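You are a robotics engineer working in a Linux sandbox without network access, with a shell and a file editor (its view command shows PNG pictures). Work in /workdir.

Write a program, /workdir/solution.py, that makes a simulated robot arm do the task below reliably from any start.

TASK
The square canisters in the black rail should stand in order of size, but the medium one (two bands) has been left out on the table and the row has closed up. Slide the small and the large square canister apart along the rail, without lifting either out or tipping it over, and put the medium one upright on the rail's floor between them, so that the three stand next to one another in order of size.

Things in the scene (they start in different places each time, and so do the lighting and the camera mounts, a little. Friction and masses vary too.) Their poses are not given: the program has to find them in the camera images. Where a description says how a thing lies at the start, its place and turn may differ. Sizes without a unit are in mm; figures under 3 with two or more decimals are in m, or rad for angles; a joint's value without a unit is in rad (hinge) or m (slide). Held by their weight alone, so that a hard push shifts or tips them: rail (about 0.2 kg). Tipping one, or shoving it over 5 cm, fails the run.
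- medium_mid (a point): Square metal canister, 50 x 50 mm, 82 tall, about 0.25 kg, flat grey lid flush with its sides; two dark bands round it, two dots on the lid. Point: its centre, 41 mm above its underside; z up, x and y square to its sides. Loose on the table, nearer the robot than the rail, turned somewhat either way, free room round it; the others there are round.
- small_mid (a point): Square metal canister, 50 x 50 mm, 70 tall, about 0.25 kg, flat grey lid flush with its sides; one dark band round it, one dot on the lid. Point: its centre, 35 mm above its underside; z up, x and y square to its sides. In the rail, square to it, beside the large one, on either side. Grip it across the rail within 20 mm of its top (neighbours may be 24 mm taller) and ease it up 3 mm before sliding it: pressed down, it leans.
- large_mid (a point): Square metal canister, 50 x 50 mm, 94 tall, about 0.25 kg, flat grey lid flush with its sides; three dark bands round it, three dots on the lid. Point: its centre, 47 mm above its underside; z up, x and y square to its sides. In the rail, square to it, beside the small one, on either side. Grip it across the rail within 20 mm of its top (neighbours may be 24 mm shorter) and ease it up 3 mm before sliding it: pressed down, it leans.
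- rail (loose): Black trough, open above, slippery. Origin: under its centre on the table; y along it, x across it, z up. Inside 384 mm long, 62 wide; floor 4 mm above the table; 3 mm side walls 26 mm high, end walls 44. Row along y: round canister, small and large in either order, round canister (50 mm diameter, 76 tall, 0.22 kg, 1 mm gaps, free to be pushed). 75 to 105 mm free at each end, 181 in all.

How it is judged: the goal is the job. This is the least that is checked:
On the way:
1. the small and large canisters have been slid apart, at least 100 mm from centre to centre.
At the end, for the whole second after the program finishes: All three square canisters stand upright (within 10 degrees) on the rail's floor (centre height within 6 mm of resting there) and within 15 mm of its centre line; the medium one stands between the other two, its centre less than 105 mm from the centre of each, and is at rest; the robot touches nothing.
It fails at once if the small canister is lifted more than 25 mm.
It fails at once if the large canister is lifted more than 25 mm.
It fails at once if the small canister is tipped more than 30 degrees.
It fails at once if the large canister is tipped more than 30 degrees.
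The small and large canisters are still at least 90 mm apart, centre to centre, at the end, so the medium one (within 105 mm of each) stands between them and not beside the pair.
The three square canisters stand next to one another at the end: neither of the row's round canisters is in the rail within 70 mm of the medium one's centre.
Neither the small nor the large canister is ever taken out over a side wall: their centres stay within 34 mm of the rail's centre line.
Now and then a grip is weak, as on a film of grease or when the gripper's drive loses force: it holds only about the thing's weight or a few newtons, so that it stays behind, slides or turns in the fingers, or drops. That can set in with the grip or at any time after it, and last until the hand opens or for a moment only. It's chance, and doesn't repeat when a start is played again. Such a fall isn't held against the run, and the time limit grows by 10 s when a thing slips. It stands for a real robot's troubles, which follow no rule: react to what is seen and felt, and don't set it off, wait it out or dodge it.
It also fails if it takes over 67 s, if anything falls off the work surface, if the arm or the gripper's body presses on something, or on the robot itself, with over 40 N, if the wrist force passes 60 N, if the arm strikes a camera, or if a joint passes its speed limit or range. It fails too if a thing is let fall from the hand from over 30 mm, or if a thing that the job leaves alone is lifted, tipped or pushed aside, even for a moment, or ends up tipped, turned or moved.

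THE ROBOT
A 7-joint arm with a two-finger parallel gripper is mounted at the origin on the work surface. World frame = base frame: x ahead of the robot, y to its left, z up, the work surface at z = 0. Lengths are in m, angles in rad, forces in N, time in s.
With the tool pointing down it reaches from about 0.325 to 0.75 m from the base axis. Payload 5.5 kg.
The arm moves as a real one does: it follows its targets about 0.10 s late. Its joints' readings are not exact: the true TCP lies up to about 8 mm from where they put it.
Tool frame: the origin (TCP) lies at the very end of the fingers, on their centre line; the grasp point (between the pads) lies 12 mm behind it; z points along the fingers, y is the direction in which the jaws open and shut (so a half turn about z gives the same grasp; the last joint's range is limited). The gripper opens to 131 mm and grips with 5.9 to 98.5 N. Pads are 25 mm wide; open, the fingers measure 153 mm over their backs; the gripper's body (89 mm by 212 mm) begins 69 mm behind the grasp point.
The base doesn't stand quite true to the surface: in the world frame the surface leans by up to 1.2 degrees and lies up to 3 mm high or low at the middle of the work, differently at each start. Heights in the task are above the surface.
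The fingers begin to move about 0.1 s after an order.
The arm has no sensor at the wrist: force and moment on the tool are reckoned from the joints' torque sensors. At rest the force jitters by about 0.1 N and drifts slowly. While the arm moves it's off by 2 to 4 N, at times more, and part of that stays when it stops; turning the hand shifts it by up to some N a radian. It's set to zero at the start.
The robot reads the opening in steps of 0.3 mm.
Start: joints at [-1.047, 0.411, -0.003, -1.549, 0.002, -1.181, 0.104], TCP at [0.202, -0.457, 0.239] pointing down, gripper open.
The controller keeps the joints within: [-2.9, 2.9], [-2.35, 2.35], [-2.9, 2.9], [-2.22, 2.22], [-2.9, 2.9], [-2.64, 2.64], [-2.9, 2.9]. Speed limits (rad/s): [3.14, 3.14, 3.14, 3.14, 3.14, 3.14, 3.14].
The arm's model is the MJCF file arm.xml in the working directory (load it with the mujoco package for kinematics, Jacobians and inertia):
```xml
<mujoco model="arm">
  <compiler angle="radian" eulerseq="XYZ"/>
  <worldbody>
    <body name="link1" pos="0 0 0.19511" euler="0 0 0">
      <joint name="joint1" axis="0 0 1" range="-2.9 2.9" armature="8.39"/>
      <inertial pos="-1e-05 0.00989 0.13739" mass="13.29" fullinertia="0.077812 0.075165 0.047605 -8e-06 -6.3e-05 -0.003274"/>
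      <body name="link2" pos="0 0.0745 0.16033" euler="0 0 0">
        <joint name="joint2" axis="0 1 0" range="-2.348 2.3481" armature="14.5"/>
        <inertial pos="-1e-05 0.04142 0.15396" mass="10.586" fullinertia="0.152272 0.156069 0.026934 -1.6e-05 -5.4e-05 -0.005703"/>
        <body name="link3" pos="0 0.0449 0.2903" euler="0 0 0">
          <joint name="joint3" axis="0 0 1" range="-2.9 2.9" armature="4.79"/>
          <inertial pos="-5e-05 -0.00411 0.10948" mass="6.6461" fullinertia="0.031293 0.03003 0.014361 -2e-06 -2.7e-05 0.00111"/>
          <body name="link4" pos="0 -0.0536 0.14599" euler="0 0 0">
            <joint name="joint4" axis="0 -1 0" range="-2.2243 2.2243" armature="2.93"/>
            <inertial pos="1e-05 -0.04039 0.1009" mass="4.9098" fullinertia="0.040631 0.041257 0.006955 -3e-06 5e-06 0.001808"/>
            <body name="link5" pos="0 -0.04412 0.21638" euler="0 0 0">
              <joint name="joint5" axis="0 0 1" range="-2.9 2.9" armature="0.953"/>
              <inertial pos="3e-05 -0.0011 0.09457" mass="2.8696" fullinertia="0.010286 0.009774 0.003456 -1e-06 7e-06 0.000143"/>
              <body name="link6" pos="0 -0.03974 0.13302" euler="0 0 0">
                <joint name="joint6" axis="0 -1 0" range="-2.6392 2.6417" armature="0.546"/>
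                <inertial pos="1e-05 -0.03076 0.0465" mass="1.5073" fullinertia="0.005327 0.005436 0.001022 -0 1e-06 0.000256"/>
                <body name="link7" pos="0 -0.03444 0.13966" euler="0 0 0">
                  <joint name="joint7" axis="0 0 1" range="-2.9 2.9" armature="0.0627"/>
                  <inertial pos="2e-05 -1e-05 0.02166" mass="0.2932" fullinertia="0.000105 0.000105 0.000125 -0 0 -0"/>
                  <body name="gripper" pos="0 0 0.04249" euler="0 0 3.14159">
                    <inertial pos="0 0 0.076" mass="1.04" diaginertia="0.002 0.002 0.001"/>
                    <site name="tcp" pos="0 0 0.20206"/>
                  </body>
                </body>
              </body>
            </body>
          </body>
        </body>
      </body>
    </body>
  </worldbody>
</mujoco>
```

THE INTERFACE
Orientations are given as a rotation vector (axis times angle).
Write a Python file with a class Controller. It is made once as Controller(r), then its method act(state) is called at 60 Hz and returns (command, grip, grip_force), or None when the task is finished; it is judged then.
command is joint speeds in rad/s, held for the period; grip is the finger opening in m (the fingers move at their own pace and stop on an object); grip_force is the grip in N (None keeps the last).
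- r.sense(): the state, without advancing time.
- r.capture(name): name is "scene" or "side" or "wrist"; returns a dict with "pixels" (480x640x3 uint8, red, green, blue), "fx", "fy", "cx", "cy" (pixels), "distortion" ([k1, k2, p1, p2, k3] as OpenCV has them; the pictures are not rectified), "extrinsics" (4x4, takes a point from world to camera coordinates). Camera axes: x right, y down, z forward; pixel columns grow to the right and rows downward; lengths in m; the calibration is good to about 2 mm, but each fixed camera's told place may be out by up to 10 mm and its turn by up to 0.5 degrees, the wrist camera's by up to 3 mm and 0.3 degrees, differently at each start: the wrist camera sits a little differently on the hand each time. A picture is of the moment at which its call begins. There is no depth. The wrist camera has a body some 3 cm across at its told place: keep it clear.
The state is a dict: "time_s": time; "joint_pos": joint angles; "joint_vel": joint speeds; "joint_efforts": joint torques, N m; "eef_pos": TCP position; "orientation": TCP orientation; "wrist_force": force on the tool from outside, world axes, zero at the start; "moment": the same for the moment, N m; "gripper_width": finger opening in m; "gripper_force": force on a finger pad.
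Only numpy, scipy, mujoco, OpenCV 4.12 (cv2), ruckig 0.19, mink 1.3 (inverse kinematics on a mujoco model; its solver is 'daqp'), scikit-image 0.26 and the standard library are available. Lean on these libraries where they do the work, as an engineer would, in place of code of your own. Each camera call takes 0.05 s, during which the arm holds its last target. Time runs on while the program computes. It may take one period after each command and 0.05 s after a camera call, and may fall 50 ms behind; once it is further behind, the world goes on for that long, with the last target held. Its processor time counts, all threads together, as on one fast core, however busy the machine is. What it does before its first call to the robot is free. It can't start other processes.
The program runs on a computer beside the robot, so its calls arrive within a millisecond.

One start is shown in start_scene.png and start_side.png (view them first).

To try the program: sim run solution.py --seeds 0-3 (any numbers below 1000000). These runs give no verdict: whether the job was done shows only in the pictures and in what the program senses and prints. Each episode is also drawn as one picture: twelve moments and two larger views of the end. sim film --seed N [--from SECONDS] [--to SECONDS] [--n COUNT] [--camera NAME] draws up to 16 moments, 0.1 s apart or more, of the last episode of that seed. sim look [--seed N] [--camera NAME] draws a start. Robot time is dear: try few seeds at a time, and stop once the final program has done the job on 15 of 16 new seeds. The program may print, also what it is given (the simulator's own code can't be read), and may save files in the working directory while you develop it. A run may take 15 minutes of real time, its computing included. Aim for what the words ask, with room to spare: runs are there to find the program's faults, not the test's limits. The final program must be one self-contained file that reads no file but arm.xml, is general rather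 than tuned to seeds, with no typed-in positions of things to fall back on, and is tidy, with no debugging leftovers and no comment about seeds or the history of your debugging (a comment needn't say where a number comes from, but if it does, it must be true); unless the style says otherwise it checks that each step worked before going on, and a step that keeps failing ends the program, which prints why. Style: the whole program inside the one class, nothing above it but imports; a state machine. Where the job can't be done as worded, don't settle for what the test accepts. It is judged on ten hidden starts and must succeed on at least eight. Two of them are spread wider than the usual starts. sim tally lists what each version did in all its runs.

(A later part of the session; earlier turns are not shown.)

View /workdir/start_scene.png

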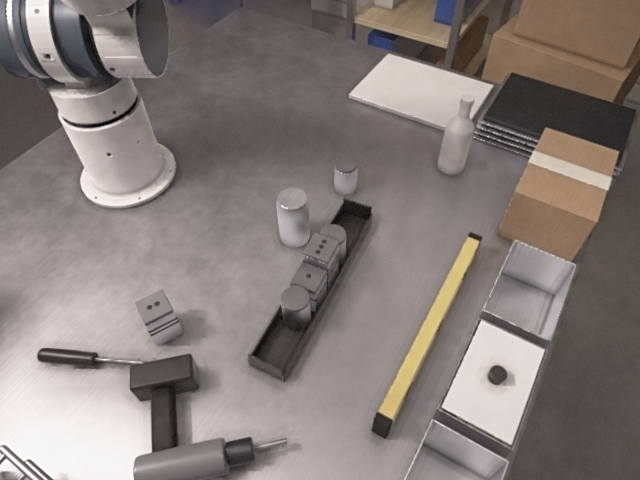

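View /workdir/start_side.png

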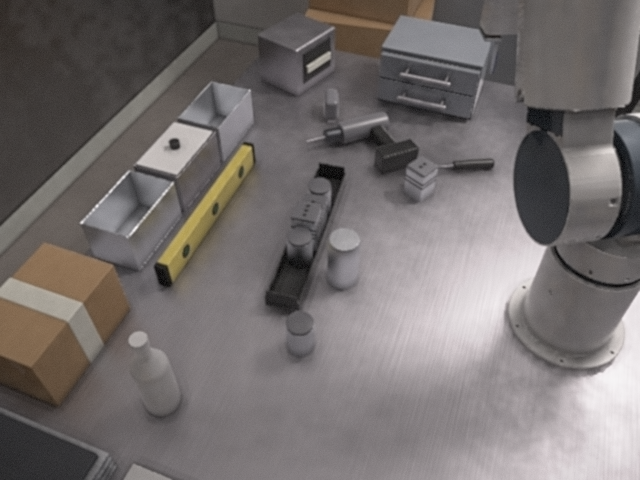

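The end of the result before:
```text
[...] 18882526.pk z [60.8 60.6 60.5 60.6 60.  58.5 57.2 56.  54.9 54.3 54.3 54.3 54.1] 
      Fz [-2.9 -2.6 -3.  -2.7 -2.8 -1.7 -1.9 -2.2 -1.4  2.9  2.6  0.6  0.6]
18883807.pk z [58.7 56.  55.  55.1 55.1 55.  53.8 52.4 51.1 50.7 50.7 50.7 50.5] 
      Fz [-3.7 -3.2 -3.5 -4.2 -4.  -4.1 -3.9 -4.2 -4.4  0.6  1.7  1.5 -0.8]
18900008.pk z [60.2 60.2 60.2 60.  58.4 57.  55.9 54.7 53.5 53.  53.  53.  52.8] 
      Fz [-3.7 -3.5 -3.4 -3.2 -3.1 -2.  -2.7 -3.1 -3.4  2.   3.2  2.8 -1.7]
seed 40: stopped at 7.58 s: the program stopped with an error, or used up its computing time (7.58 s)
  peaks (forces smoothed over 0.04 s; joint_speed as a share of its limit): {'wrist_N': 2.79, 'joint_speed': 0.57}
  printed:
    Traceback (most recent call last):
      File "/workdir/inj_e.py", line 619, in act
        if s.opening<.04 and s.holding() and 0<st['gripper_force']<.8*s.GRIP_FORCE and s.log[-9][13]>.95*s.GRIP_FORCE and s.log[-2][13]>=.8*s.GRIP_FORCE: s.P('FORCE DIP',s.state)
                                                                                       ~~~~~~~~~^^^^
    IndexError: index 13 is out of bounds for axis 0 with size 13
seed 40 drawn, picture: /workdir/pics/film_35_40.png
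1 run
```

```bash
cd /workdir; sed -i 's/\]\[13\]/][12]/g' devtail.txt inj_e.py; sim run inj_e.py --seeds 40 | grep -v 'row S'
```

```text
seed 40: ran (48.6 s)
  peaks (forces smoothed over 0.04 s; joint_speed as a share of its limit): {'wrist_N': 34.73, 'joint_speed': 0.57}
  printed:
    28.82 TIGHTEN place 35.01202046871185
    The medium canister did not go into the gap.
    Done: the three stand in order, with gaps of 7 and 4 mm.
     survey@0.0 calibrate@1.4 inspect_row@4.6 slide@5.3 inspect_row@12.3 slide@13.3 inspect_row@19.9 pick@20.6 carry@26.2 place@27.2 put_back@28.8 pick@34.7 carry@39.7 place@40.7 inspect_row@46.5
    data/d_19213027.pk mount [0.7215 1.5634 0.    ] medium 
seed 40 drawn, picture: /workdir/pics/film_36_40.png
1 run
```

```bash
cd /workdir; sim run solution.py --seeds 1000-1007
```

```bash
cd /workdir; sim run solution.py --seeds 1008-1015
```

```text
seed 1000: ran (34.52 s)
  peaks (forces smoothed over 0.04 s; joint_speed as a share of its limit): {'wrist_N': 4.74, 'joint_speed': 0.62}
  printed:
    Done: the three stand in order, with gaps of 5 and 5 mm.
seed 1001: ran (36.3 s)
  peaks (forces smoothed over 0.04 s; joint_speed as a share of its limit): {'wrist_N': 4.91, 'joint_speed': 0.69}
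  printed:
    Done: the three stand in order, with gaps of 7 and 3 mm.
seed 1002: ran (34.9 s)
  peaks (forces smoothed over 0.04 s; joint_speed as a share of its limit): {'wrist_N': 4.89, 'joint_speed': 0.57}
  printed:
    Done: the three stand in order, with gaps of 5 and 5 mm.
seed 1003: ran (34.82 s)
  peaks (forces smoothed over 0.04 s; joint_speed as a share of its limit): {'wrist_N': 4.67, 'joint_speed': 0.57}
  printed:
    Done: the three stand in order, with gaps of 5 and 6 mm.
seed 1004: ran (36.45 s)
  peaks (forces smoothed over 0.04 s; joint_speed as a share of its limit): {'wrist_N': 4.32, 'joint_speed': 0.57}
  printed:
    Done: the three stand in order, with gaps of 5 and 6 mm.
seed 1005: ran (34.88 s)
  peaks (forces smoothed over 0.04 s; joint_speed as a share of its limit): {'wrist_N': 4.71, 'joint_speed': 0.57}
  printed:
    Done: the three stand in order, with gaps of 6 and 5 mm.
seed 1006: ran (36.18 s)
  peaks (forces smoothed over 0.04 s; joint_speed as a share of its limit): {'wrist_N': 4.49, 'joint_speed': 0.57}
  printed:
    Done: the three stand in order, with gaps of 6 and 6 mm.
seed 1007: ran (37.12 s)
  peaks (forces smoothed over 0.04 s; joint_speed as a share of its limit): {'wrist_N': 5.05, 'joint_speed': 0.57}
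  printed:
    Done: the three stand in order, with gaps of 6 and 6 mm.
seed 1000 drawn, picture: /workdir/pics/film_44_1000.png
seed 1001 drawn, picture: /workdir/pics/film_44_1001.png
seed 1002 drawn, picture: /workdir/pics/film_44_1002.png
seed 1003 drawn, picture: /workdir/pics/film_44_1003.png
seed 1004 drawn, picture: /workdir/pics/film_44_1004.png
seed 1005 drawn, picture: /workdir/pics/film_44_1005.png
seed 1006 drawn, picture: /workdir/pics/film_44_1006.png
seed 1007 drawn, picture: /workdir/pics/film_44_1007.png
8 run
```

```text
seed 1008: ran (35.68 s)
  peaks (forces smoothed over 0.04 s; joint_speed as a share of its limit): {'wrist_N': 4.59, 'joint_speed': 0.57}
  printed:
    Done: the three stand in order, with gaps of 7 and 4 mm.
seed 1009: ran (42.08 s)
  peaks (forces smoothed over 0.04 s; joint_speed as a share of its limit): {'wrist_N': 8.66, 'joint_speed': 0.62}
  printed:
    The medium canister slipped as it was lifted.
    Done: the three stand in order, with gaps of 5 and 6 mm.
seed 1010: ran (37.57 s)
  peaks (forces smoothed over 0.04 s; joint_speed as a share of its limit): {'wrist_N': 4.72, 'joint_speed': 0.57}
  printed:
    Done: the three stand in order, with gaps of 3 and 8 mm.
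seed 1011: ran (35.2 s)
  peaks (forces smoothed over 0.04 s; joint_speed as a share of its limit): {'wrist_N': 4.67, 'joint_speed': 0.69}
  printed:
    Done: the three stand in order, with gaps of 6 and 5 mm.
seed 1012: ran (39.27 s)
  peaks (forces smoothed over 0.04 s; joint_speed as a share of its limit): {'wrist_N': 7.5, 'joint_speed': 0.57}
  printed:
    Done: the three stand in order, with gaps of 4 and 7 mm.
seed 1013: ran (34.88 s)
  peaks (forces smoothed over 0.04 s; joint_speed as a share of its limit): {'wrist_N': 5.16, 'joint_speed': 0.69}
  printed:
    Done: the three stand in order, with gaps of 7 and 3 mm.
seed 1014: ran (36.83 s)
  peaks (forces smoothed over 0.04 s; joint_speed as a share of its limit): {'wrist_N': 4.62, 'joint_speed': 0.64}
  printed:
    Done: the three stand in order, with gaps of 5 and 6 mm.
seed 1015: ran (43.22 s)
  peaks (forces smoothed over 0.04 s; joint_speed as a share of its limit): {'wrist_N': 4.64, 'joint_speed': 0.57}
  printed:
    The small canister slipped or stuck while sliding.
    Done: the three stand in order, with gaps of 5 and 6 mm.
seed 1008 drawn, picture: /workdir/pics/film_52_1008.png
seed 1009 drawn, picture: /workdir/pics/film_52_1009.png
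seed 1010 drawn, picture: /workdir/pics/film_52_1010.png
seed 1011 drawn, picture: /workdir/pics/film_52_1011.png
seed 1012 drawn, picture: /workdir/pics/film_52_1012.png
seed 1013 drawn, picture: /workdir/pics/film_52_1013.png
seed 1014 drawn, picture: /workdir/pics/film_52_1014.png
seed 1015 drawn, picture: /workdir/pics/film_52_1015.png
8 run
```

```bash
cd /workdir; python - <<'E'
import cv2,glob,numpy as np
F=sorted(glob.glob('pics/film_*_10[01]?.png'),key=lambda f:f[-8:])
T=[]
for f in F:
    im=cv2.imread(f); w=im[675:1060,180:440]; s=cv2.resize(im[675:,600:],(513,385)); t=np.hstack([w,s]); cv2.putText(t,f[-8:-4],(5,375),0,.8,(0,255,255),2); T.append(t)
for k in (0,1): cv2.imwrite(f'm{k}.png',np.vstack([np.hstack(T[8*k+i:8*k+i+2]) for i in range(0,8,2)]))
E
sim film --seed 1015 --from 7 --to 13 --n 12 --camera side; sim tally solution.py
```

View /workdir/m0.png

View /workdir/m1.png

View /workdir/pics/film_52_1009.png

```text
picture: /workdir/pics/part_0_1015.png
versions 1-1: 1 runs
version 2, probe1.py: 6 runs, on seeds 1-6; peak wrist force 3 N, highest fall 0 mm, largest shift of a thing to be left alone 0 mm
version 3, dev.py: 2 runs, on seeds 1-2; peak wrist force 21 N, highest fall 0 mm, largest shift of a thing to be left alone 33 mm
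version 4, dev.py: 4 runs, on seeds 3-6; peak wrist force 21 N, highest fall 0 mm, largest shift of a thing to be left alone 32 mm
version 5, dev.py: 8 runs, on seeds 7-14; peak wrist force 16 N, highest fall 0 mm, largest shift of a thing to be left alone 30 mm
version 6, inj_a.py: 1 runs, on seeds 20; peak wrist force 4 N, highest fall 104 mm, largest shift of a thing to be left alone 30 mm
version 7, inj_b.py: 2 runs, on seeds 21-22; peak wrist force 13 N, highest fall 99 mm, largest shift of a thing to be left alone 43 mm
version 8, inj_c.py: 1 runs, on seeds 23; peak wrist force 7 N, highest fall 107 mm, largest shift of a thing to be left alone 30 mm
version 9, inj_d.py: 1 runs, on seeds 24; peak wrist force 5 N, highest fall 72 mm, largest shift of a thing to be left alone 29 mm
version 10, dev.py: 8 runs, on seeds 30-37; peak wrist force 8 N, highest fall 0 mm, largest shift of a thing to be left alone 30 mm
version 11, inj_e.py: 1 runs, on seeds 40; peak wrist force 3 N, highest fall 0 mm, largest shift of a thing to be left alone 0 mm
version 12, inj_e.py: 1 runs, on seeds 40; peak wrist force 35 N, highest fall 0 mm, largest shift of a thing to be left alone 30 mm
version 13, solution.py as it stands: 16 runs, on seeds 1000-1015; peak wrist force 9 N, highest fall 0 mm, largest shift of a thing to be left alone 30 mm
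```

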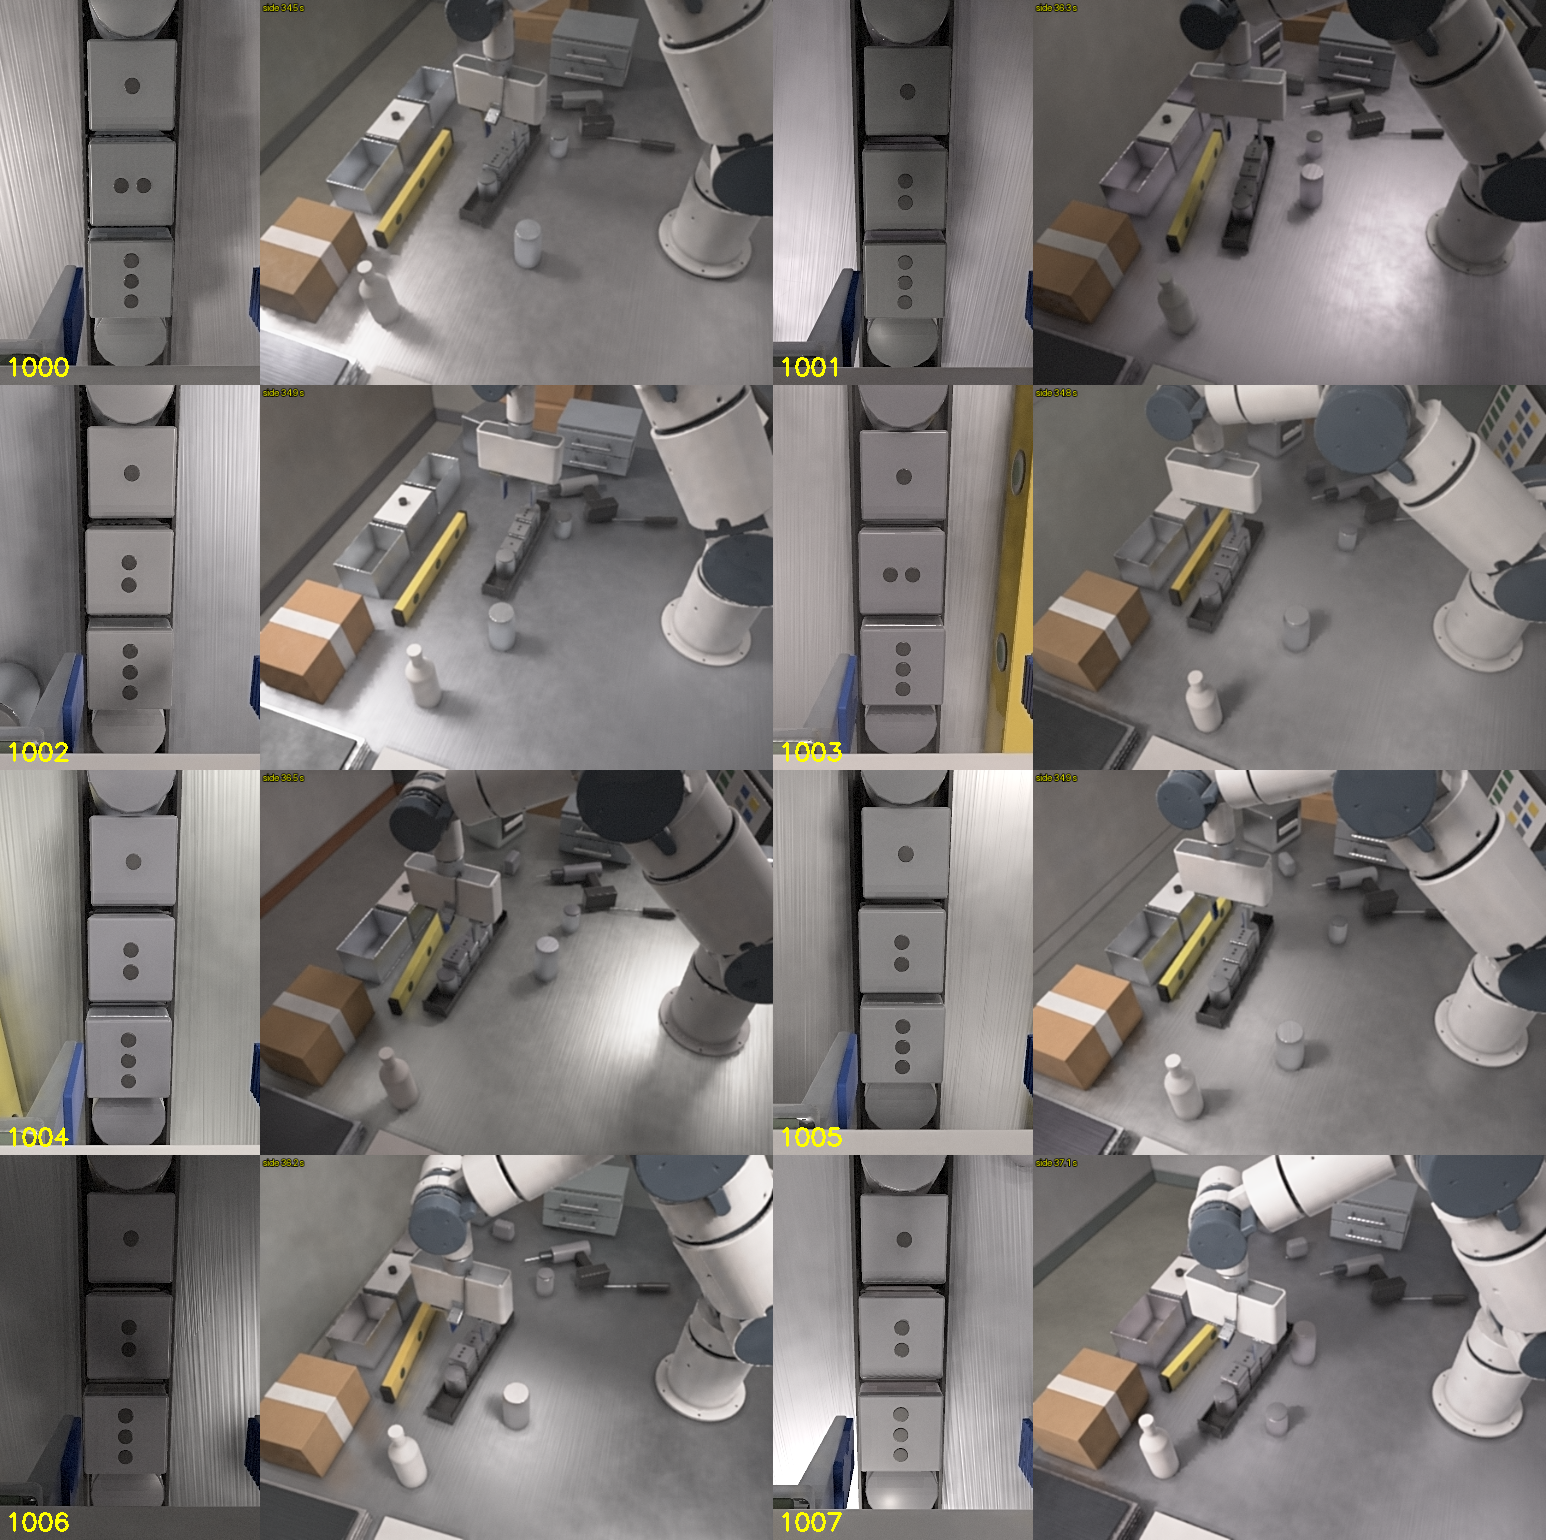

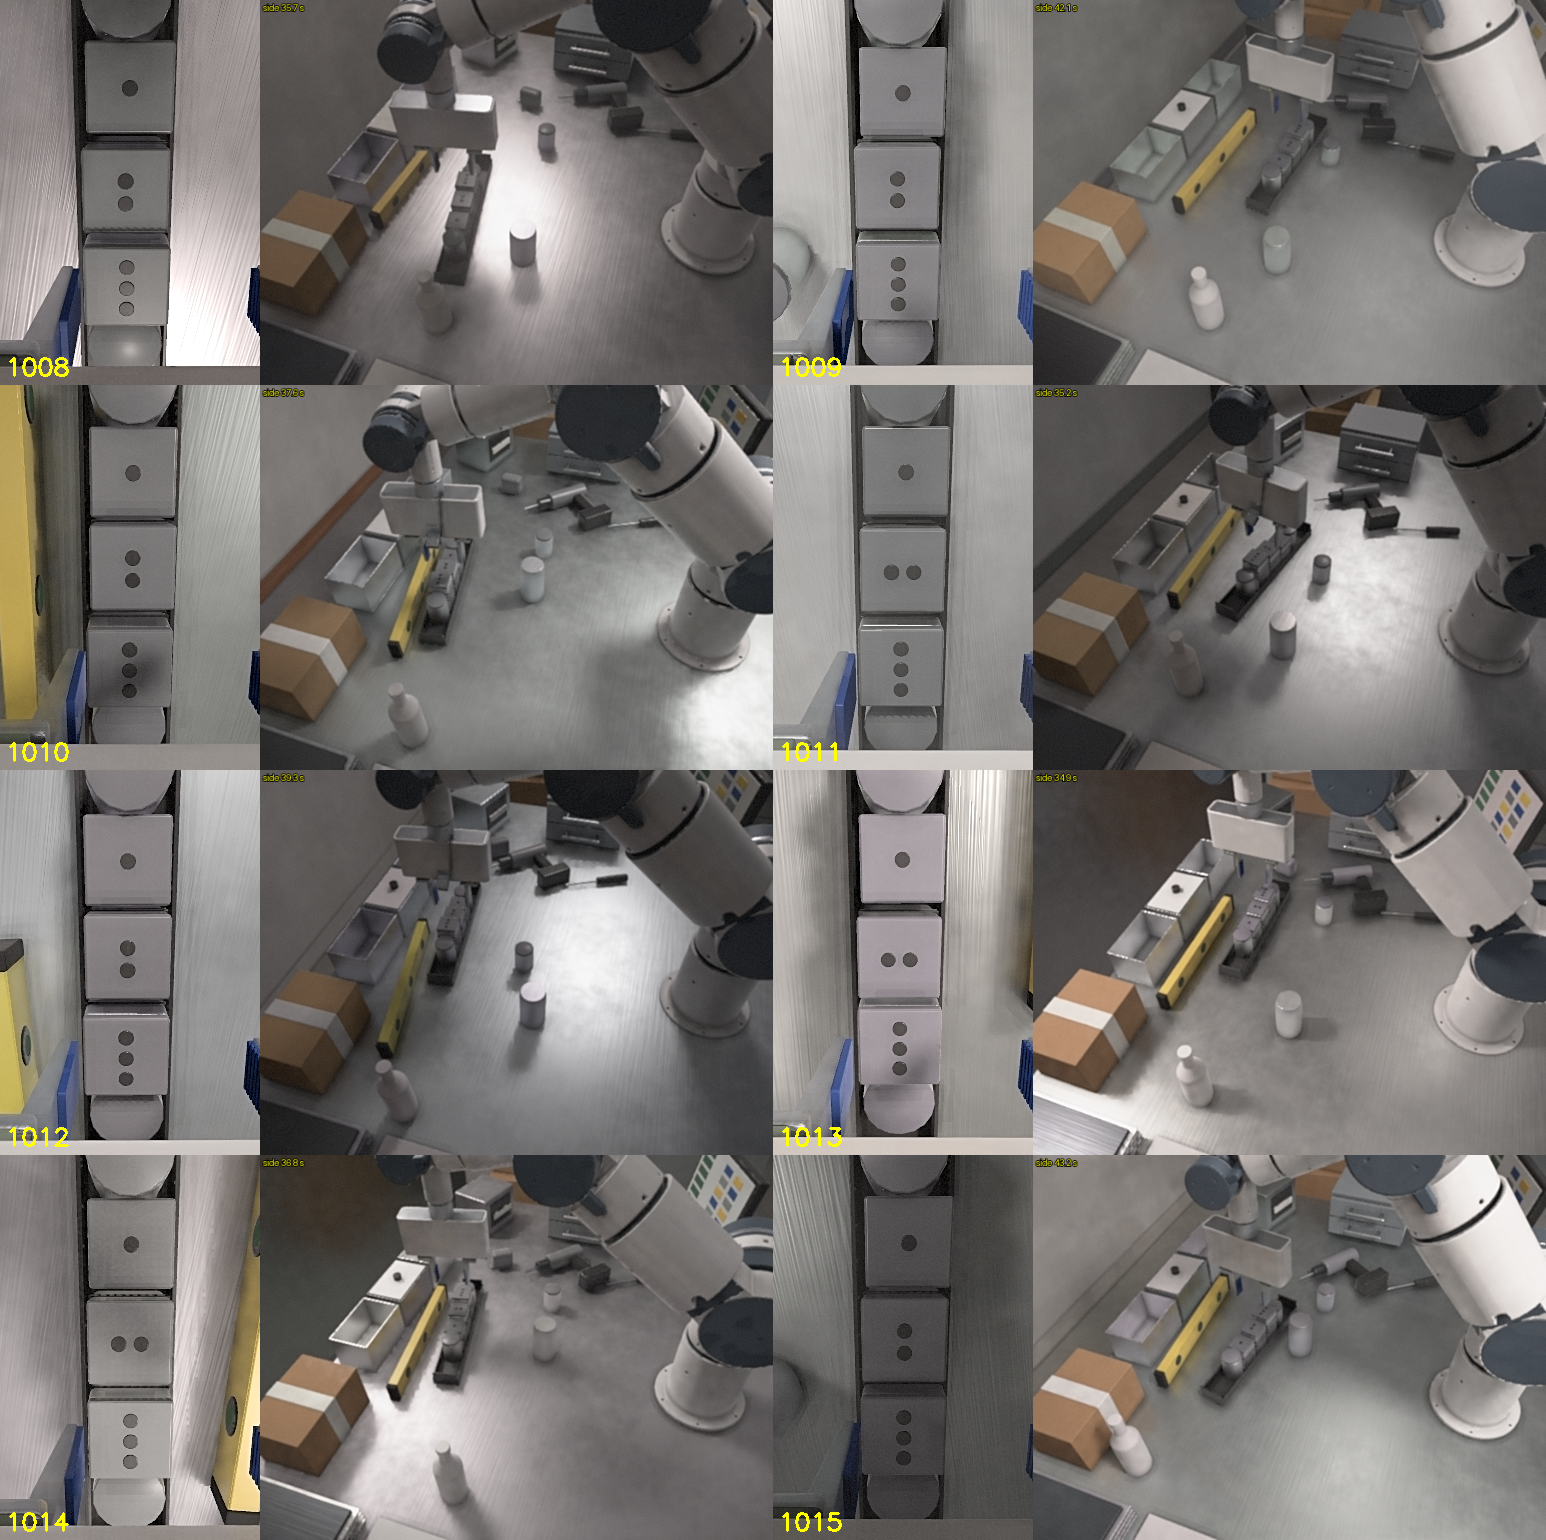

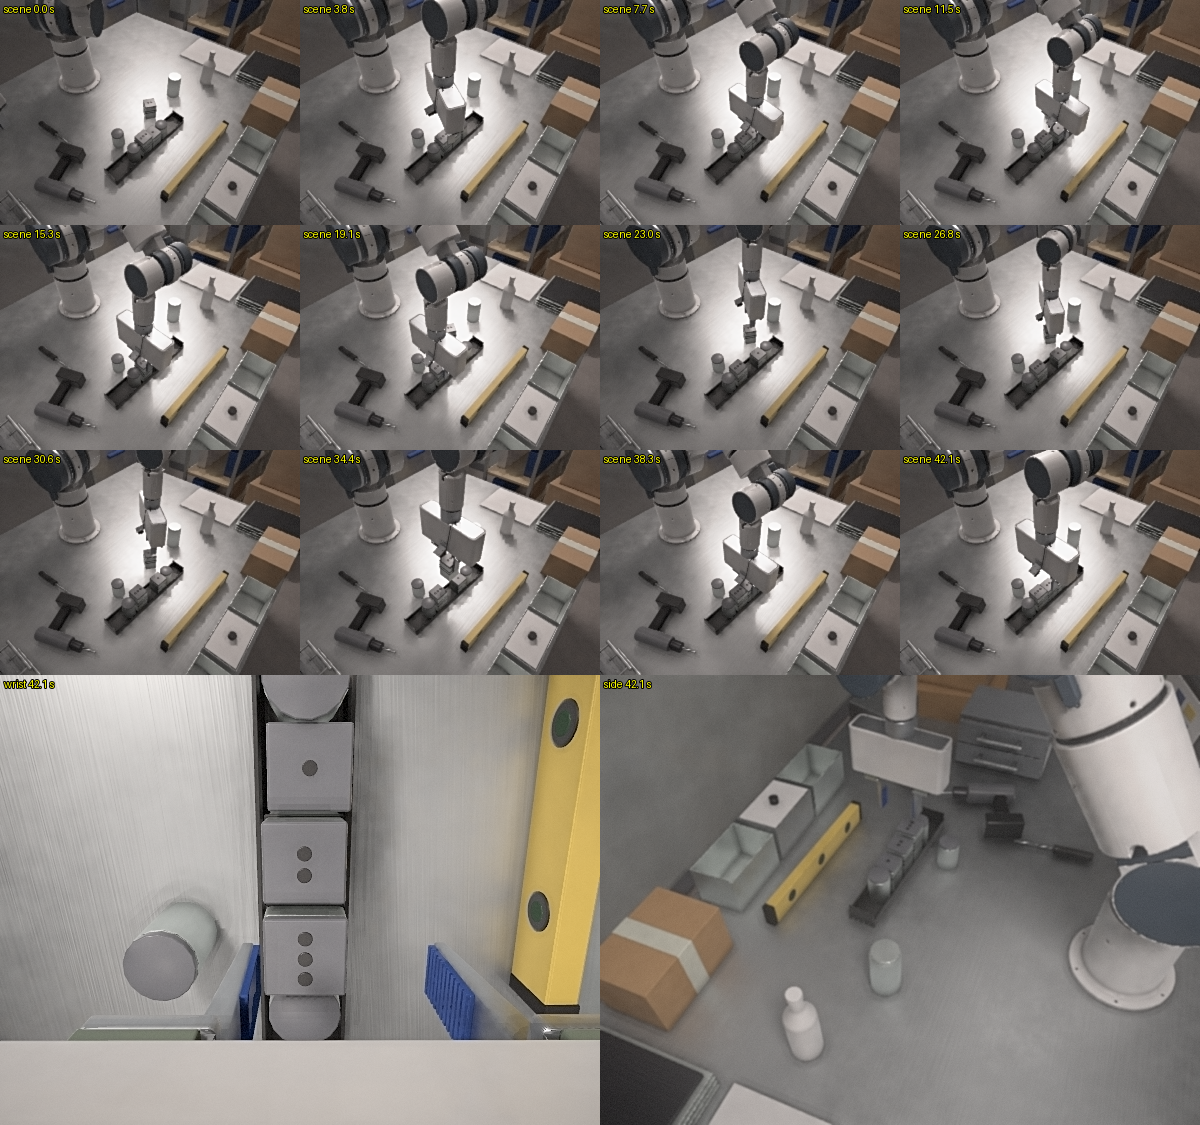

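```bash
cd /workdir; sim film --seed 1010 --from 8 --to 21 --n 8 --camera wrist; sim film --seed 1015 --from 7 --to 13 --n 8 --camera wrist; python - <<'E'
import cv2,glob,os,numpy as np
F=sorted(glob.glob('pics/part_*'),key=os.path.getmtime)[-2:]; I=[cv2.imread(f) for f in F]; cv2.imwrite('m0.png',np.vstack(I))
E
rm -f inj_*.py e?.py v?.py v.py; grep -n "seed\|pickle\|open(" solution.py
```

View /workdir/m0.png

```text
picture: /workdir/pics/part_1_1010.png
picture: /workdir/pics/part_2_1015.png
```

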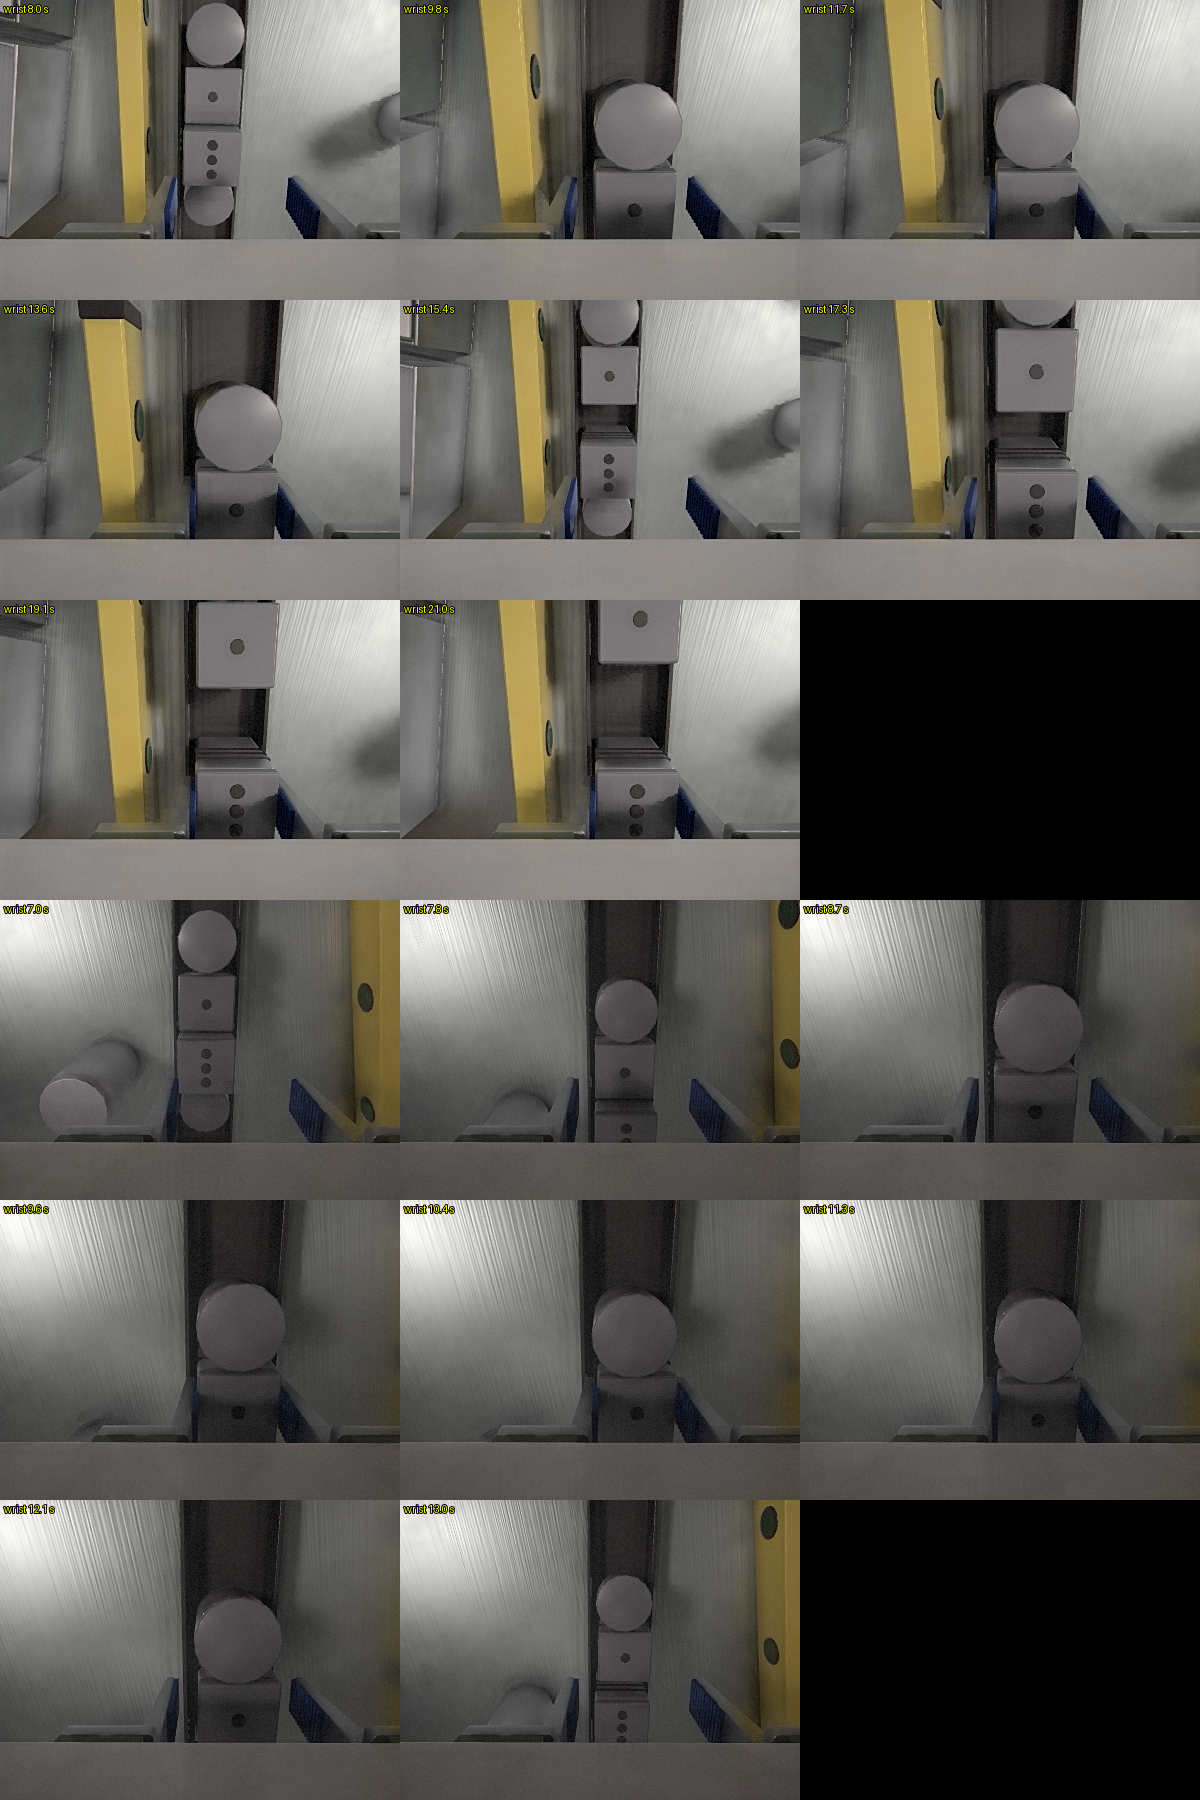

